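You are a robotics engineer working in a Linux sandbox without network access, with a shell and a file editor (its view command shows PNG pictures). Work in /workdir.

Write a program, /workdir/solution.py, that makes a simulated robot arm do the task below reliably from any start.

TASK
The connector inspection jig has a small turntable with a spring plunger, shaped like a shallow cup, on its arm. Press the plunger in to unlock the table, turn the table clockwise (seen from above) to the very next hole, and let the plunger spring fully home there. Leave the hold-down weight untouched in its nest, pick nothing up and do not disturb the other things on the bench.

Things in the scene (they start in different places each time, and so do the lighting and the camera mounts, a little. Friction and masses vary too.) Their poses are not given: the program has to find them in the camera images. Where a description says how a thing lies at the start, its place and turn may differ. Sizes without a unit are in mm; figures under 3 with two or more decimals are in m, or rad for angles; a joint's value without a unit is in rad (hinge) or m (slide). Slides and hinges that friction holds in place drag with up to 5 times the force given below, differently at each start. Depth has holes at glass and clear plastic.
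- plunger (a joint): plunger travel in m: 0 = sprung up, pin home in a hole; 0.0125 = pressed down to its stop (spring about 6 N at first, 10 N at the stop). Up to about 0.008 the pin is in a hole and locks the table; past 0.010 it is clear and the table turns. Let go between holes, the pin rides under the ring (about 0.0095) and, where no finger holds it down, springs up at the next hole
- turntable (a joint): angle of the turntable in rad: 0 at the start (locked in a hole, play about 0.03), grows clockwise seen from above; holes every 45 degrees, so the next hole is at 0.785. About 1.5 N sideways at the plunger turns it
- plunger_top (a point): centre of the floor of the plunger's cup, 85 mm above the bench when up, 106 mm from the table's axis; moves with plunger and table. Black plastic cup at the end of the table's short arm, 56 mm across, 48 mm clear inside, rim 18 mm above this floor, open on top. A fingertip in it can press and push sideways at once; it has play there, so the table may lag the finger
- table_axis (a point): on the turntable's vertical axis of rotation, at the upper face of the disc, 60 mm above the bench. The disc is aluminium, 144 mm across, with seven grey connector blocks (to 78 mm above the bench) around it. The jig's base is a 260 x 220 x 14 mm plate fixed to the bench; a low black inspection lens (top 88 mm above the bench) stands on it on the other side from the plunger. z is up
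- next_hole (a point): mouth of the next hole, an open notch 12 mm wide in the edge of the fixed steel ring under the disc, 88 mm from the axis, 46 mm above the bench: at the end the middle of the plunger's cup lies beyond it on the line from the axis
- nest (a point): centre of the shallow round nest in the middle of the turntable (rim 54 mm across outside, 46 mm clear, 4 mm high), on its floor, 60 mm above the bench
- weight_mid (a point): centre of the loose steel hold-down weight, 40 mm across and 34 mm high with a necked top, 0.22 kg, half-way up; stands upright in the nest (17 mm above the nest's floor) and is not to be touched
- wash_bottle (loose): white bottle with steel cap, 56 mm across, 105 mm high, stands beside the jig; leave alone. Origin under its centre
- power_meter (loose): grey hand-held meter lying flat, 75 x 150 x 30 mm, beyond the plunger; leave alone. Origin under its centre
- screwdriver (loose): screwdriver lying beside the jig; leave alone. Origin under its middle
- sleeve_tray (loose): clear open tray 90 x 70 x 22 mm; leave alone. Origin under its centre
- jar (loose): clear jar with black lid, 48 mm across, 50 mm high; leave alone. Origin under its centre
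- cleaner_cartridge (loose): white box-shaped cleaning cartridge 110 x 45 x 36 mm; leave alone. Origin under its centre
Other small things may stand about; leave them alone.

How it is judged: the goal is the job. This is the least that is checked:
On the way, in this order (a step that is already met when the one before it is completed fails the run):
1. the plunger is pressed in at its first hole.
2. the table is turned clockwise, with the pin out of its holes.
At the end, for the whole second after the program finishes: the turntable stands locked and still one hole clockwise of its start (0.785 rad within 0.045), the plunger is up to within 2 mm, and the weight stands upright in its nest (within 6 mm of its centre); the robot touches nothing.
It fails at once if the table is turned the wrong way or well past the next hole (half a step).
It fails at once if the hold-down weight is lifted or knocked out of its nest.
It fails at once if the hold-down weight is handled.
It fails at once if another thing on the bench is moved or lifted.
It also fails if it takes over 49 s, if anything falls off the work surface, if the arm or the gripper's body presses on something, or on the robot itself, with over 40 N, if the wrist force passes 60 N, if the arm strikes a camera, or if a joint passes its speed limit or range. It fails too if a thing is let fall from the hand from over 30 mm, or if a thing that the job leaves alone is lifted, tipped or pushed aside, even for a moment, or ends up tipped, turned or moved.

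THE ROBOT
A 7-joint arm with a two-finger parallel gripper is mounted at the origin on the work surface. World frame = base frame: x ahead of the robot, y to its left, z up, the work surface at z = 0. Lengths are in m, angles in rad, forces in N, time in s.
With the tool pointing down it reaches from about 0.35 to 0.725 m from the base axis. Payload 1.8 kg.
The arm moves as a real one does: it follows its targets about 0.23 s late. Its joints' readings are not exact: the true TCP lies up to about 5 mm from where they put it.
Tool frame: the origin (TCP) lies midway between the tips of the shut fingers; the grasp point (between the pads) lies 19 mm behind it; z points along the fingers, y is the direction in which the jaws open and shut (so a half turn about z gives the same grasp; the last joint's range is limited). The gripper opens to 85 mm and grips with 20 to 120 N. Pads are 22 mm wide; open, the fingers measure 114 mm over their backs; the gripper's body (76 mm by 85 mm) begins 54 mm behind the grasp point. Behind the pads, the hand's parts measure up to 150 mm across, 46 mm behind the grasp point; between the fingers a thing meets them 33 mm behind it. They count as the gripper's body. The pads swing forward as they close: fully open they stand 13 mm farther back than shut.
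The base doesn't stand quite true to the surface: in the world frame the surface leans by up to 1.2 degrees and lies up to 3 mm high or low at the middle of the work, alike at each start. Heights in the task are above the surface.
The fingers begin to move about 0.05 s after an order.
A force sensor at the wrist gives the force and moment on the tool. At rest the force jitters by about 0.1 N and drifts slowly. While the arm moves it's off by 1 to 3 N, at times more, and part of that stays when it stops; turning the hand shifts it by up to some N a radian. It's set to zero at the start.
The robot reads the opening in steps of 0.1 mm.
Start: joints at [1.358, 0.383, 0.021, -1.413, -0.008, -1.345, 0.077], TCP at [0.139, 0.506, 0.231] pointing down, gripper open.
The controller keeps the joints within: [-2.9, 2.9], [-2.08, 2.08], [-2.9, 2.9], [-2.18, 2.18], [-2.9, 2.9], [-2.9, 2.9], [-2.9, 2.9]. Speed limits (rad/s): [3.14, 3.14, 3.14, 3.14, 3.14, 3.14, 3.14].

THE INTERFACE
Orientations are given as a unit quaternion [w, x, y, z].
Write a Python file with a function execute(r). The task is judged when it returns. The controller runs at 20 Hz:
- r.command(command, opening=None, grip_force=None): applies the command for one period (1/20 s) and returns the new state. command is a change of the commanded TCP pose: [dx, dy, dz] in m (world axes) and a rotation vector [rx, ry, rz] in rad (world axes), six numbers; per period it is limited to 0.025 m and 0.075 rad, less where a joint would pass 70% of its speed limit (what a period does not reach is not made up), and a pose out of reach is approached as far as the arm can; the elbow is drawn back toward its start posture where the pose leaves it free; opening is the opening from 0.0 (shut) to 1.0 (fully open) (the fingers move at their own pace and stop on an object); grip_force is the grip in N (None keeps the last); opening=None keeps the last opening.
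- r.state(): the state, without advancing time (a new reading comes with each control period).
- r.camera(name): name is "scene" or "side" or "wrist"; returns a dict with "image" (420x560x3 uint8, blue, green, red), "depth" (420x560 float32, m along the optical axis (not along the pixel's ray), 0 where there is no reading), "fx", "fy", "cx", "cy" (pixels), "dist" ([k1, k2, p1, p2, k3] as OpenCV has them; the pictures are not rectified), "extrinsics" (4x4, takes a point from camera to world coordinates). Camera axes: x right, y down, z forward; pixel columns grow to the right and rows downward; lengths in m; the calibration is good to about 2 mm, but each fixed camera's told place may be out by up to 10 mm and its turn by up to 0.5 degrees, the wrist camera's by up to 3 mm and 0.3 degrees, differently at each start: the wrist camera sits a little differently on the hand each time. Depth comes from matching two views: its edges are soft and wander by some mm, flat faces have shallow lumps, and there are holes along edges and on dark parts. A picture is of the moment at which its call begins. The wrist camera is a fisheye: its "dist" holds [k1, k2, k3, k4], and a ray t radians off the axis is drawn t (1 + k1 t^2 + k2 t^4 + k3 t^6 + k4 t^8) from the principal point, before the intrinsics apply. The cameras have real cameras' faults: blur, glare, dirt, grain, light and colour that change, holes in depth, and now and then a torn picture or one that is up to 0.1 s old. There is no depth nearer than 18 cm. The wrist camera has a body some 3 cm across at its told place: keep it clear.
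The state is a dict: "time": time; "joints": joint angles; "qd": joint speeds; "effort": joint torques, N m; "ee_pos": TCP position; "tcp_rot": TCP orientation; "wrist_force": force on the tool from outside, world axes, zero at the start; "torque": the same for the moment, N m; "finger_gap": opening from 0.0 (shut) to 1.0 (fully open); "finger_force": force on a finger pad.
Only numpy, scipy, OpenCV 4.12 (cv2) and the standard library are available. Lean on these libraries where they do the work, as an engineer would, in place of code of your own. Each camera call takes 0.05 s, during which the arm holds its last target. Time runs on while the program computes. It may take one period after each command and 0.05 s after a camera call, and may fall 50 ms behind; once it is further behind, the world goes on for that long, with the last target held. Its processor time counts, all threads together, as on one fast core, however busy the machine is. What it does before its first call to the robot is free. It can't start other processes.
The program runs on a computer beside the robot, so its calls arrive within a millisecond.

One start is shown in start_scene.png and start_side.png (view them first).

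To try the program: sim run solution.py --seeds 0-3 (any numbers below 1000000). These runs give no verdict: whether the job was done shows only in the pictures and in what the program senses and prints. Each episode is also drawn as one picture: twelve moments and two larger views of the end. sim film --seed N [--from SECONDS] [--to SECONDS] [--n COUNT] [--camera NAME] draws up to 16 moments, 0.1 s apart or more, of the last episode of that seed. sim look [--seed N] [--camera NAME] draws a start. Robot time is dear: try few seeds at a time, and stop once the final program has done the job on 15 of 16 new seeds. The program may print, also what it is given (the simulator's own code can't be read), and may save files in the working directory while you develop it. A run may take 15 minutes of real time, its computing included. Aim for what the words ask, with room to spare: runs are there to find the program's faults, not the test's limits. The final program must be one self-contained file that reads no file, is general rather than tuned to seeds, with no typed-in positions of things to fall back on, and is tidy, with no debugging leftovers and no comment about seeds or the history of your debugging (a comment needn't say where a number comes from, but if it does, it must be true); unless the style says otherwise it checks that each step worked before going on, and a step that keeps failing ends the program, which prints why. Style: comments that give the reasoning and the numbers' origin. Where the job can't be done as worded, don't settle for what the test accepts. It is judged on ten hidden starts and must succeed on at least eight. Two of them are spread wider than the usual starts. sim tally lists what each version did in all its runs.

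View /workdir/start_scene.png

View /workdir/start_side.png

```bash
cd /workdir; ls -la; sim --help; sim run --help; sim look --help; sim film --help; nproc; python3 -c "import matplotlib; print(matplotlib.__version__)"
```

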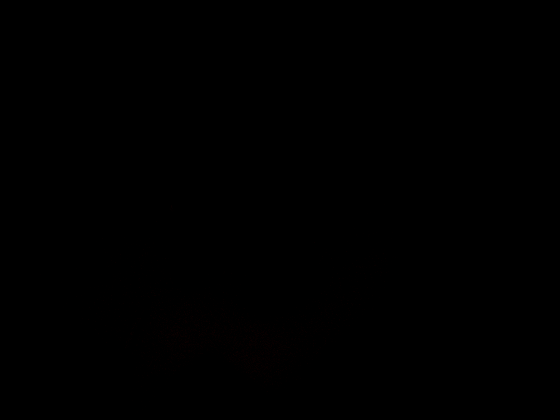

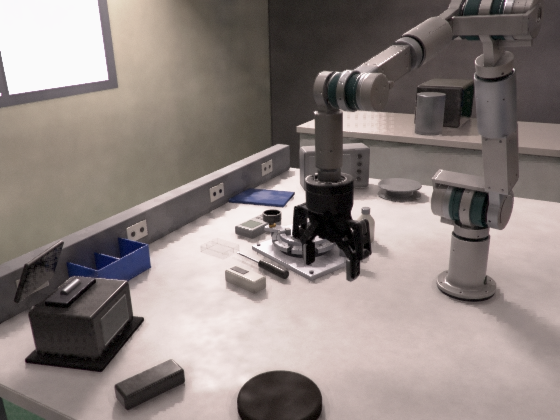

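```text
total 332
drwxr-xr-x  3 agent agent   4096 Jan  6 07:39 .
drwxr-xr-x 23 root  root    4096 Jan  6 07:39 ..
drwxr-xr-x  2 agent agent   4096 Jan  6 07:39 pics
-rw-r--r--  1 agent agent   9776 Jan  1  1970 start_scene.png
-rw-r--r--  1 agent agent 311787 Jan  1  1970 start_side.png
usage: sim [-h] {run,look,film,tally} ...

positional arguments:
  {run,look,film,tally}

options:
  -h, --help            show this help message and exit
usage: sim run [-h] [--seeds SEEDS] [--film] program

positional arguments:
  program

options:
  -h, --help     show this help message and exit
  --seeds SEEDS
  --film
usage: sim look [-h] [--seed SEED] [--camera CAMERA]

options:
  -h, --help       show this help message and exit
  --seed SEED
  --camera CAMERA
usage: sim film [-h] [--seed SEED] [--from START] [--to STOP] [--n N]
                [--camera CAMERA]

options:
  -h, --help       show this help message and exit
  --seed SEED
  --from START
  --to STOP
  --n N
  --camera CAMERA
4
Traceback (most recent call last):
  File "<string>", line 1, in <module>
    import matplotlib; print(matplotlib.__version__)
    ^^^^^^^^^^^^^^^^^
ModuleNotFoundError: No module named 'matplotlib'
```

```bash
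cd /workdir; for s in 0 1 2; do for c in scene side wrist; do sim look --seed $s --camera $c; done; done; ls pics; sim tally
```

```text
picture: /workdir/pics/look_1.png
picture: /workdir/pics/look_2.png
picture: /workdir/pics/look_3.png
picture: /workdir/pics/look_4.png
picture: /workdir/pics/look_5.png
picture: /workdir/pics/look_6.png
picture: /workdir/pics/look_7.png
picture: /workdir/pics/look_8.png
picture: /workdir/pics/look_9.png
look_1.png
look_2.png
look_3.png
look_4.png
look_5.png
look_6.png
look_7.png
look_8.png
look_9.png
no runs yet
```

```bash
cd /workdir; python3 -c "
import cv2,numpy as np
im=[cv2.imread(f'pics/look_{i}.png') for i in range(1,10)]
print([i.shape for i in im])
cv2.imwrite('m.png',np.vstack([np.hstack(im[k:k+3]) for k in (0,3,6)]))"
```

View /workdir/m.png

```text
[(420, 560, 3), (420, 560, 3), (420, 560, 3), (420, 560, 3), (420, 560, 3), (420, 560, 3), (420, 560, 3), (420, 560, 3), (420, 560, 3)]
```

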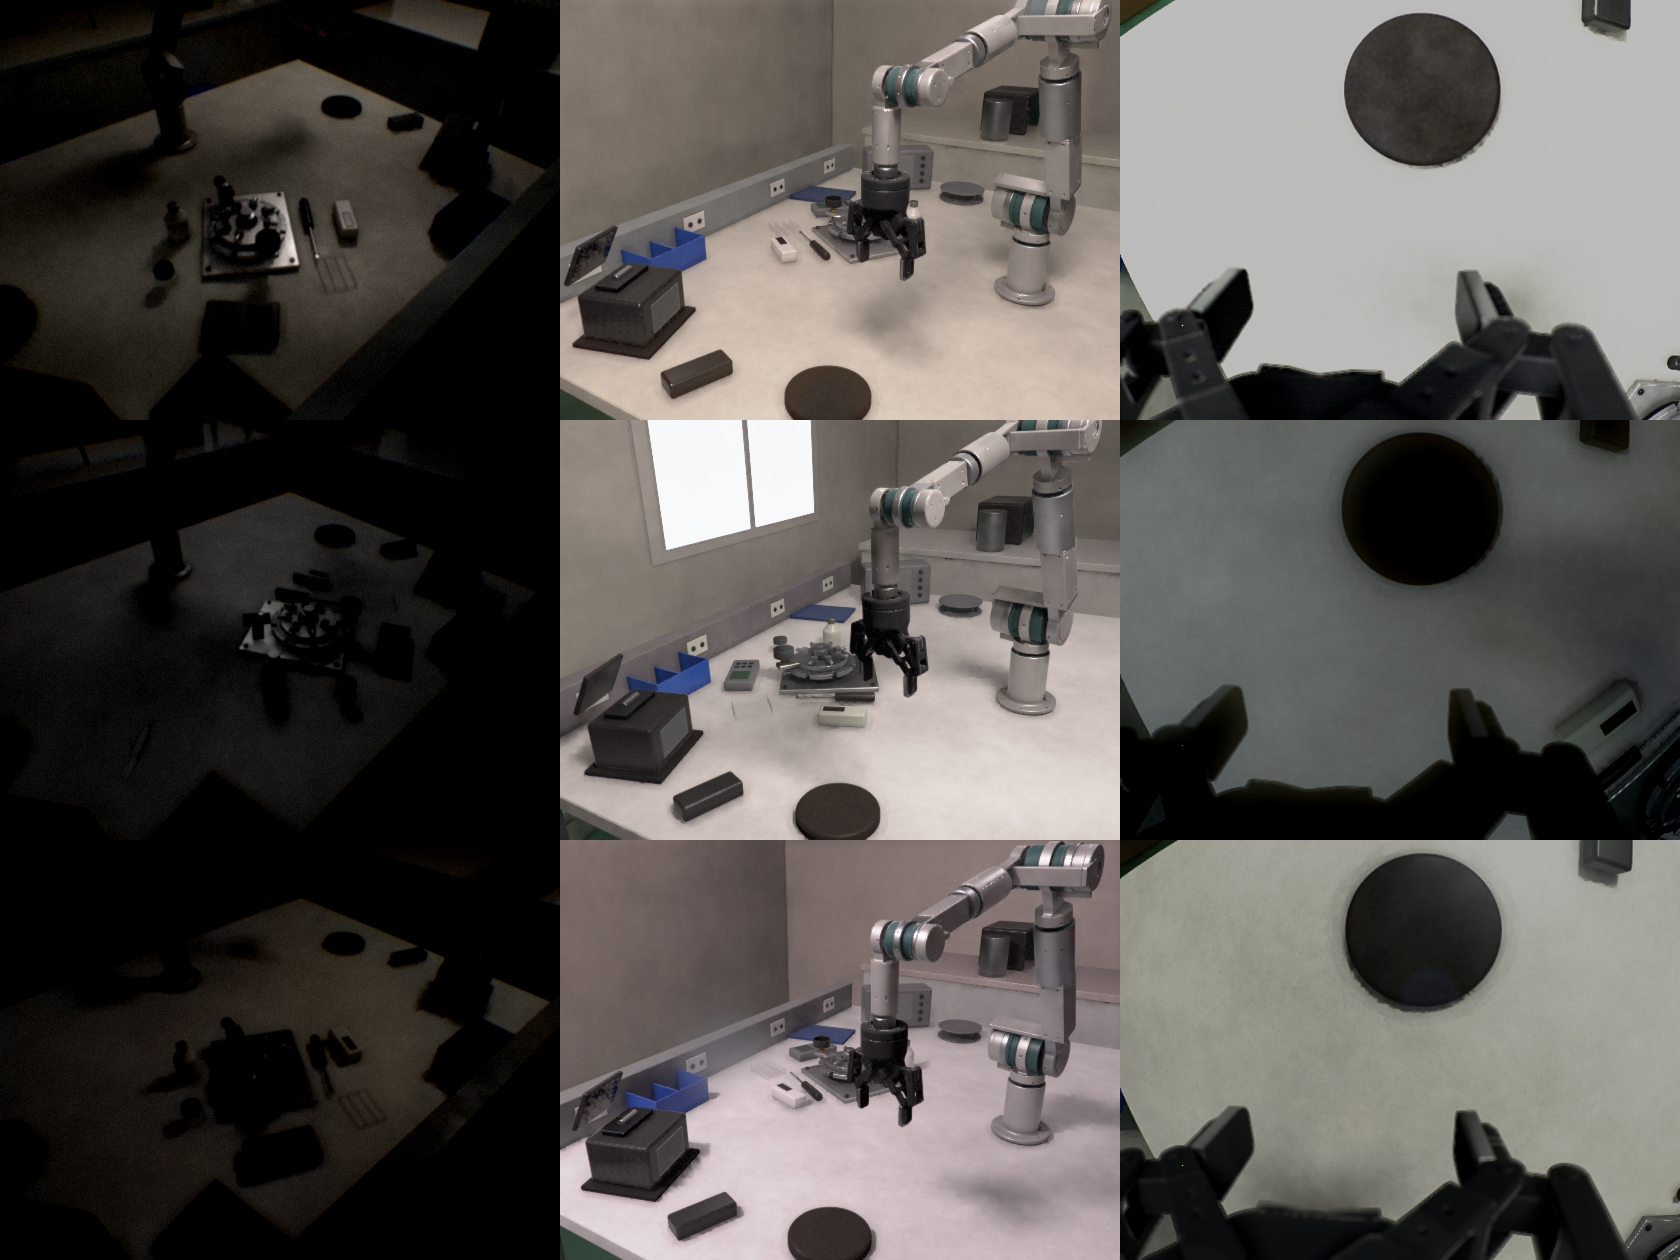

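```bash
cd /workdir; mkdir -p data; cat > c0.py <<'E'
import numpy as np, pickle, time, os
from scipy.spatial.transform import Rotation as R
def execute(r):
    out={}
    s=r.state(); print(s)
    for n in ("scene","side","wrist"):
        c=r.camera(n); out[n]=c
        print(n,{k:np.round(v,4) for k,v in c.items() if k not in("image","depth")}, (c["depth"]>0).mean())
    out['s']=s
    pickle.dump(out,open(f"data/c0_{len(os.listdir('data'))}.pkl","wb"))
E
sim run c0.py --seeds 0
```

```text
seed 0: ran (1.45 s)
  peaks (forces smoothed over 0.04 s; joint_speed as a share of its limit): {'wrist_N': 0.61, 'joint_speed': 0.01}
  printed:
    {'time': 0.0, 'joints': array([ 1.35583201e+00,  3.89216708e-01,  2.57546415e-02, -1.41730435e+00,
           -1.24460297e-03, -1.34250549e+00,  7.69403498e-02]), 'qd': array([ 0.00369613, -0.00454795,  0.00144524,  0.00051656,  0.01605228,
            0.01787727,  0.00042   ]), 'effort': array([  0.03446872, -17.7145224 ,  -0.77540964,   7.25527265,
            -0.36200317,  -0.17847168,   0.04067397]), 'ee_pos': array([0.13583918, 0.50651343, 0.22641218]), 'tcp_rot': array([-7.60705797e-04,  7.95038258e-01,  6.06533153e-01, -5.57883270e-03]), 'wrist_force': array([0., 0., 0.]), 'torque': array([-0.00357694, -0.0023137 , -0.00538029]), 'finger_force': 0.0, 'finger_gap': 1.0}
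    scene {'fx': np.float64(376.075), 'fy': np.float64(375.9), 'cx': np.float64(280.375), 'cy': np.float64(209.85), 'dist': array([-0.028 ,  0.0185,  0.    ,  0.    ,  0.    ]), 'extrinsics': array([[ 0.6581,  0.5247, -0.5401,  1.013 ],
           [ 0.7526, -0.4376,  0.492 , -0.4482],
           [ 0.0218, -0.7302, -0.6828,  0.6999],
           [ 0.    ,  0.    ,  0.    ,  1.    ]])} 0.8350170068027211
    side {'fx': np.float64(529.8125), 'fy': np.float64(529.8125), 'cx': np.float64(276.0875), 'cy': np.float64(217.1125), 'dist': array([0.0188, 0.    , 0.    , 0.    , 0.    ]), 'extrinsics': array([[-8.6010e-01, -1.8620e-01,  4.7490e-01, -1.8990e-01],
           [-5.1010e-01,  3.1320e-01, -8.0100e-01,  1.2124e+00],
           [ 4.0000e-04, -9.3120e-01, -3.6440e-01,  6.2540e-01],
           [ 0.0000e+00,  0.0000e+00,  0.0000e+00,  1.0000e+00]])} 0.8774787414965987
    wrist {'fx': np.float64(366.8875), 'fy': np.float64(366.625), 'cx': np.float64(279.5), 'cy': np.float64(209.5), 'dist': array([-0.012,  0.   ,  0.   ,  0.   ]), 'extrinsics': array([[ 0.9647, -0.2511, -0.079 ,  0.1772],
           [-0.2631, -0.9269, -0.2675,  0.5683],
           [-0.0061,  0.2789, -0.9603,  0.3685],
           [ 0.    ,  0.    ,  0.    ,  1.    ]])} 0.6508886054421769
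1 run
```

```bash
cd /workdir; cat > lib.py <<'E'
import numpy as np, cv2, pickle
from scipy.spatial.transform import Rotation as R
def rays(c):
    h,w=c['depth'].shape
    K=np.array([[c['fx'],0,c['cx']],[0,c['fy'],c['cy']],[0,0,1.]])
    uv=np.stack(np.meshgrid(np.arange(w),np.arange(h)),-1).reshape(-1,1,2).astype(np.float64)
    d=np.asarray(c['dist'],float)
    xy=cv2.fisheye.undistortPoints(uv,K,d) if len(d)==4 else cv2.undistortPoints(uv,K,d)
    return np.concatenate([xy.reshape(h,w,2),np.ones((h,w,1))],-1)
def cloud(c):
    T=c['extrinsics']
    return (rays(c)*c['depth'][...,None])@T[:3,:3].T+T[:3,3]
def hmap(c,x0=0.2,x1=0.85,y0=-.35,y1=.35,res=.002,zmax=.12):
    P=cloud(c)[c['depth']>0]
    P=P[P[:,2]<0.16]
    i=((x1-P[:,0])/res).astype(int); j=((y1-P[:,1])/res).astype(int)
    H=np.full((int((x1-x0)/res),int((y1-y0)/res)),-1.)
    ok=(i>=0)&(j>=0)&(i<H.shape[0])&(j<H.shape[1])
    np.maximum.at(H,(i[ok],j[ok]),P[ok,2])
    im=cv2.applyColorMap(np.clip((H+.01)/zmax*255,0,255).astype(np.uint8),cv2.COLORMAP_TURBO); im[H==-1]=0
    return im
def zimg(c,zmax=.12):
    im=cv2.applyColorMap(np.clip((cloud(c)[...,2]+.01)/zmax*255,0,255).astype(np.uint8),cv2.COLORMAP_TURBO); im[c['depth']==0]=0
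    return im
E
python3 -c "
from lib import *
o=pickle.load(open('data/c0_0.pkl','rb'))
s=o['s'];q=s['tcp_rot'];Rt=R.from_quat(q,scalar_first=True).as_matrix();T=o['wrist']['extrinsics']
print(Rt.round(3));print(Rt.T@(T[:3,3]-s['ee_pos']));print((Rt.T@T[:3,:3]).round(3))
a=np.hstack([zimg(o[n]) for n in ('scene','side')])
b=np.hstack([cv2.resize(hmap(o[n]),(560,520),interpolation=0) for n in ('scene','side')])
cv2.imwrite('m.png',np.vstack([a,b]))"
```

View /workdir/m.png

```text
[[ 0.264  0.964 -0.01 ]
 [ 0.964 -0.264 -0.006]
 [-0.008 -0.008 -1.   ]]
[ 0.06937841  0.02238596 -0.14285199]
[[ 0.001 -0.963 -0.271]
 [ 1.     0.001  0.002]
 [-0.002 -0.271  0.963]]
```

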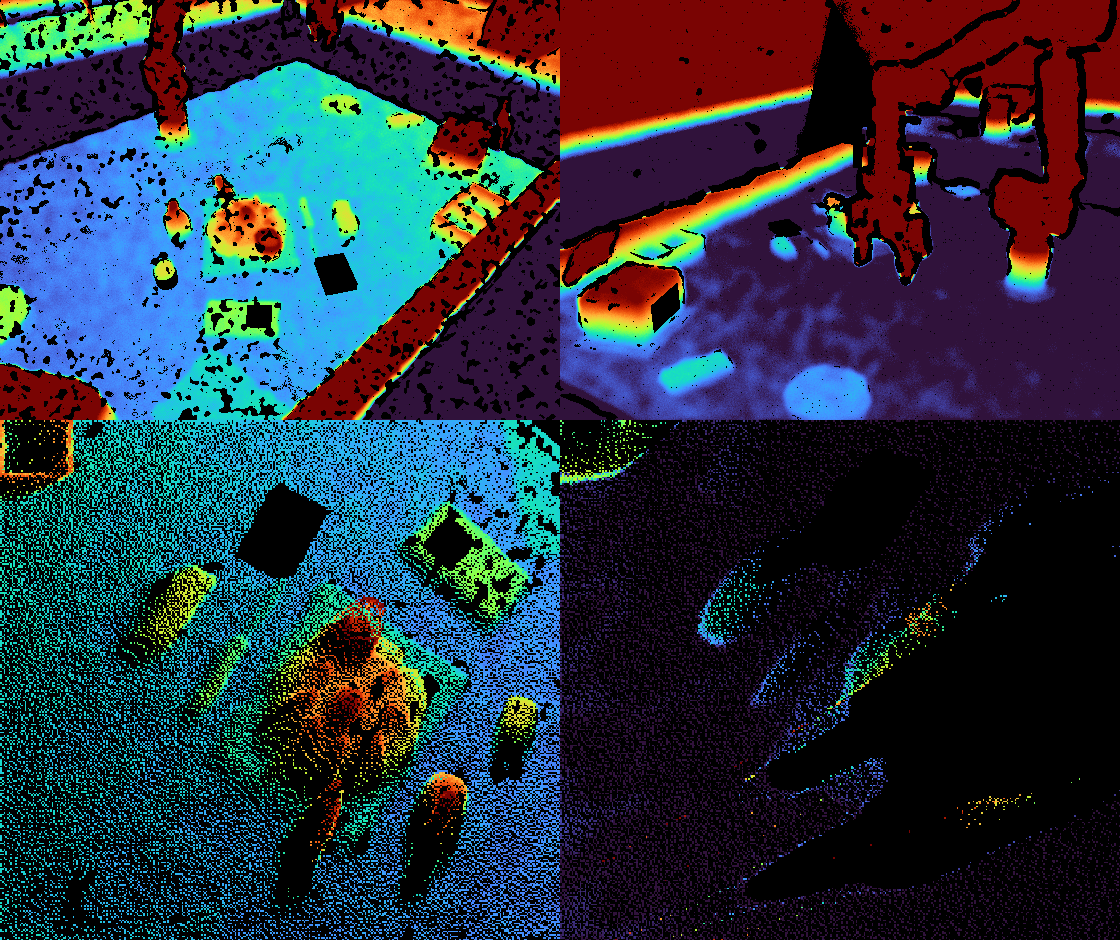

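```bash
cd /workdir; cat > c1.py <<'E'
import numpy as np, pickle, time, os, cv2
from scipy.spatial.transform import Rotation as R
import sys; sys.path.insert(0,'/workdir')
def rays(c):
    h,w=c['depth'].shape
    K=np.array([[c['fx'],0,c['cx']],[0,c['fy'],c['cy']],[0,0,1.]])
    uv=np.stack(np.meshgrid(np.arange(w),np.arange(h)),-1).reshape(-1,1,2).astype(np.float64)
    d=np.asarray(c['dist'],float)
    xy=cv2.fisheye.undistortPoints(uv,K,d) if len(d)==4 else cv2.undistortPoints(uv,K,d)
    return np.concatenate([xy.reshape(h,w,2),np.ones((h,w,1))],-1)
def cloud(c):
    T=c['extrinsics']
    return (rays(c)*c['depth'][...,None])@T[:3,:3].T+T[:3,3]
def down(yaw): return R.from_euler('z',yaw)*R.from_euler('x',np.pi)
def execute(r):
    out={'w':[]}
    s=r.state(); p=s['ee_pos'].copy(); q=R.from_quat(s['tcp_rot'],scalar_first=True)
    def move(P,Q,v=.25,op=None):
        nonlocal p,q
        P=np.array(P);rv=(Q*q.inv()).as_rotvec()
        n=int(max(np.linalg.norm(P-p)/v,np.linalg.norm(rv)/.8,.3)*1.5*20)+1
        u=np.linspace(0,1,n+1);u=np.diff(u*u*(3-2*u))
        for k in u: r.command(np.r_[(P-p)*k,rv*k],op)
        for k in range(12): s=r.command(np.zeros(6),op)
        p,q=P,Q
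        print(round(s['time'],2),(s['ee_pos']-P).round(4),(R.from_quat(s['tcp_rot'],scalar_first=True)*Q.inv()).as_rotvec().round(4),s['joints'].round(2),s['wrist_force'].round(2))
    for n in ("scene","side"): out[n]=r.camera(n)
    c=out['scene'];P=cloud(c)[c['depth']>0]
    P=P[(P[:,0]>.25)&(P[:,0]<.75)&(abs(P[:,1])<.35)]
    z0=np.median(P[:,2]);P=P[(P[:,2]>z0+.045)&(P[:,2]<z0+.1)]
    H=np.histogram2d(P[:,0],P[:,1],[100,140],[[.25,.75],[-.35,.35]])[0]>0
    k=cv2.getStructuringElement(cv2.MORPH_ELLIPSE,(29,29)).astype(np.float32)
    S=cv2.filter2D(H.astype(np.float32),-1,k);i,j=np.unravel_index(S.argmax(),S.shape)
    a=np.array([.25+i*.005,-.35+j*.005]);print('axis',a,z0)
    out['a']=a
    for dx,dy,z,yaw in [(0,0,.28,0),(0.03,0,.19,0),(0.07,0,.15,0),(0.0,0.0,.19,1.0),(0.0,0.0,.19,-1.0)]:
        move([a[0]+dx,a[1]+dy,z],down(yaw),op=0.)
        out['w'].append((r.camera('wrist'),r.state()))
    pickle.dump(out,open(f"data/c1_{len([f for f in os.listdir('data') if f.startswith('c1')])}.pkl","wb"))
E
sim run c1.py --seeds 0-3; ls data
```

```text
seed 0: ran (15.7 s)
  peaks (forces smoothed over 0.04 s; joint_speed as a share of its limit): {'wrist_N': 1.36, 'joint_speed': 0.24}
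  printed:
    axis [ 0.5  -0.09] 0.022057187297169212
    4.95 [0.0043 0.0001 0.005 ] [-0.0102 -0.0079  0.0019] [ 0.08  0.38 -0.26 -1.3   0.09 -1.47 -0.18] [ 2.12 -2.16  0.07]
    6.2 [ 0.0032 -0.0003  0.0049] [-0.0082 -0.0079 -0.0004] [ 0.01  0.47 -0.16 -1.41  0.07 -1.26 -0.15] [ 2.21 -1.97  0.34]
    7.35 [ 0.0033 -0.0003  0.0051] [-0.0082 -0.0086 -0.0004] [-0.04  0.57 -0.07 -1.35  0.04 -1.21 -0.12] [ 2.14 -1.91  0.39]
    9.9 [ 0.0025 -0.0004  0.0049] [ 0.0024 -0.0095 -0.0008] [-0.17  0.36  0.09 -1.55 -0.03 -1.22 -1.08] [ 0.67 -0.22  0.22]
    14.35 [ 0.0047 -0.0004  0.0052] [-0.0115 -0.0007 -0.0007] [ 0.01  0.41 -0.16 -1.49  0.06 -1.24  0.85] [ 0.98 -4.3   0.34]
seed 1: ran (15.05 s)
  peaks (forces smoothed over 0.04 s; joint_speed as a share of its limit): {'wrist_N': 1.52, 'joint_speed': 0.24}
  printed:
    axis [0.545 0.075] 0.0017345224669069181
    4.3 [0.0038 0.0022 0.0039] [-0.0085 -0.0068  0.0037] [ 0.32  0.47 -0.18 -1.16  0.07 -1.51  0.15] [-2.1  0.5  0.2]
    5.55 [ 0.0031 -0.0002  0.0051] [-0.0081 -0.0082 -0.0002] [ 0.25  0.55 -0.09 -1.27  0.04 -1.32  0.16] [-1.93  0.37  0.61]
    6.7 [ 0.0032 -0.0001  0.0052] [-0.0079 -0.0086 -0.0003] [ 0.2   0.65 -0.02 -1.2   0.01 -1.28  0.18] [-2.07  0.31  0.43]
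    9.25 [ 0.0029 -0.0005  0.0048] [ 0.0022 -0.0108 -0.0002] [ 0.11  0.44  0.13 -1.42 -0.06 -1.27 -0.75] [-0.09  0.11  0.41]
    13.7 [ 0.0036 -0.0001  0.005 ] [-0.011   0.0025 -0.0008] [ 0.29  0.5  -0.14 -1.35  0.06 -1.3   1.16] [-2.56  1.97  0.16]
seed 2: ran (15.65 s)
  peaks (forces smoothed over 0.04 s; joint_speed as a share of its limit): {'wrist_N': 1.41, 'joint_speed': 0.24}
  printed:
    axis [ 0.525 -0.065] 0.0021415420776816907
    4.9 [0.0043 0.0005 0.0047] [-0.0099 -0.0076  0.0022] [ 0.1   0.42 -0.23 -1.23  0.09 -1.49 -0.12] [-0.43 -0.67  0.29]
    6.15 [ 0.0032 -0.0003  0.005 ] [-0.0082 -0.0081 -0.0004] [ 0.03  0.51 -0.13 -1.34  0.06 -1.29 -0.09] [-0.63  0.05  0.46]
    7.3 [ 0.0032 -0.0003  0.0051] [-0.0081 -0.0086 -0.0004] [-0.01  0.61 -0.05 -1.28  0.02 -1.25 -0.06] [-0.92 -0.3   0.53]
    9.85 [ 0.0028 -0.0005  0.0048] [ 0.0023 -0.0106 -0.0006] [-0.13  0.4   0.11 -1.49 -0.04 -1.25 -1.02] [-0.11 -0.15  0.44]
    14.3 [ 0.0046 -0.0003  0.0051] [-0.0112 -0.0005 -0.0008] [ 0.05  0.45 -0.15 -1.43  0.06 -1.26  0.9 ] [-0.75  0.35  0.25]
seed 3: ran (15.4 s)
  peaks (forces smoothed over 0.04 s; joint_speed as a share of its limit): {'wrist_N': 1.48, 'joint_speed': 0.24}
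  printed:
    axis [ 0.525 -0.015] -0.002470573152054789
    4.65 [0.0042 0.003  0.0043] [-0.0063 -0.0073  0.0044] [ 0.19  0.42 -0.23 -1.25  0.08 -1.48 -0.02] [-0.18  0.16 -0.01]
    5.9 [ 0.0031 -0.0003  0.005 ] [-0.0081 -0.008  -0.0004] [ 0.12  0.5  -0.13 -1.35  0.06 -1.28 -0.  ] [ 0.03 -0.44  0.05]
    7.05 [ 0.0032 -0.0002  0.0051] [-0.0081 -0.0086 -0.0003] [ 0.07  0.6  -0.05 -1.29  0.02 -1.24  0.02] [-0.13 -0.57  0.17]
    9.6 [ 0.0029 -0.0005  0.0048] [ 0.0023 -0.0109 -0.0003] [-0.04  0.39  0.11 -1.5  -0.04 -1.24 -0.92] [-0.07 -0.17  0.07]
    14.05 [ 0.0041 -0.0002  0.0051] [-0.011   0.0011 -0.0008] [ 0.15  0.45 -0.15 -1.44  0.06 -1.26  1.  ] [-0.52 -0.58  0.11]
seed 0 drawn, picture: /workdir/pics/film_5_0.png
seed 1 drawn, picture: /workdir/pics/film_5_1.png
seed 2 drawn, picture: /workdir/pics/film_5_2.png
seed 3 drawn, picture: /workdir/pics/film_5_3.png
4 run
c0_0.pkl
c1_0.pkl
c1_1.pkl
c1_2.pkl
c1_3.pkl
```

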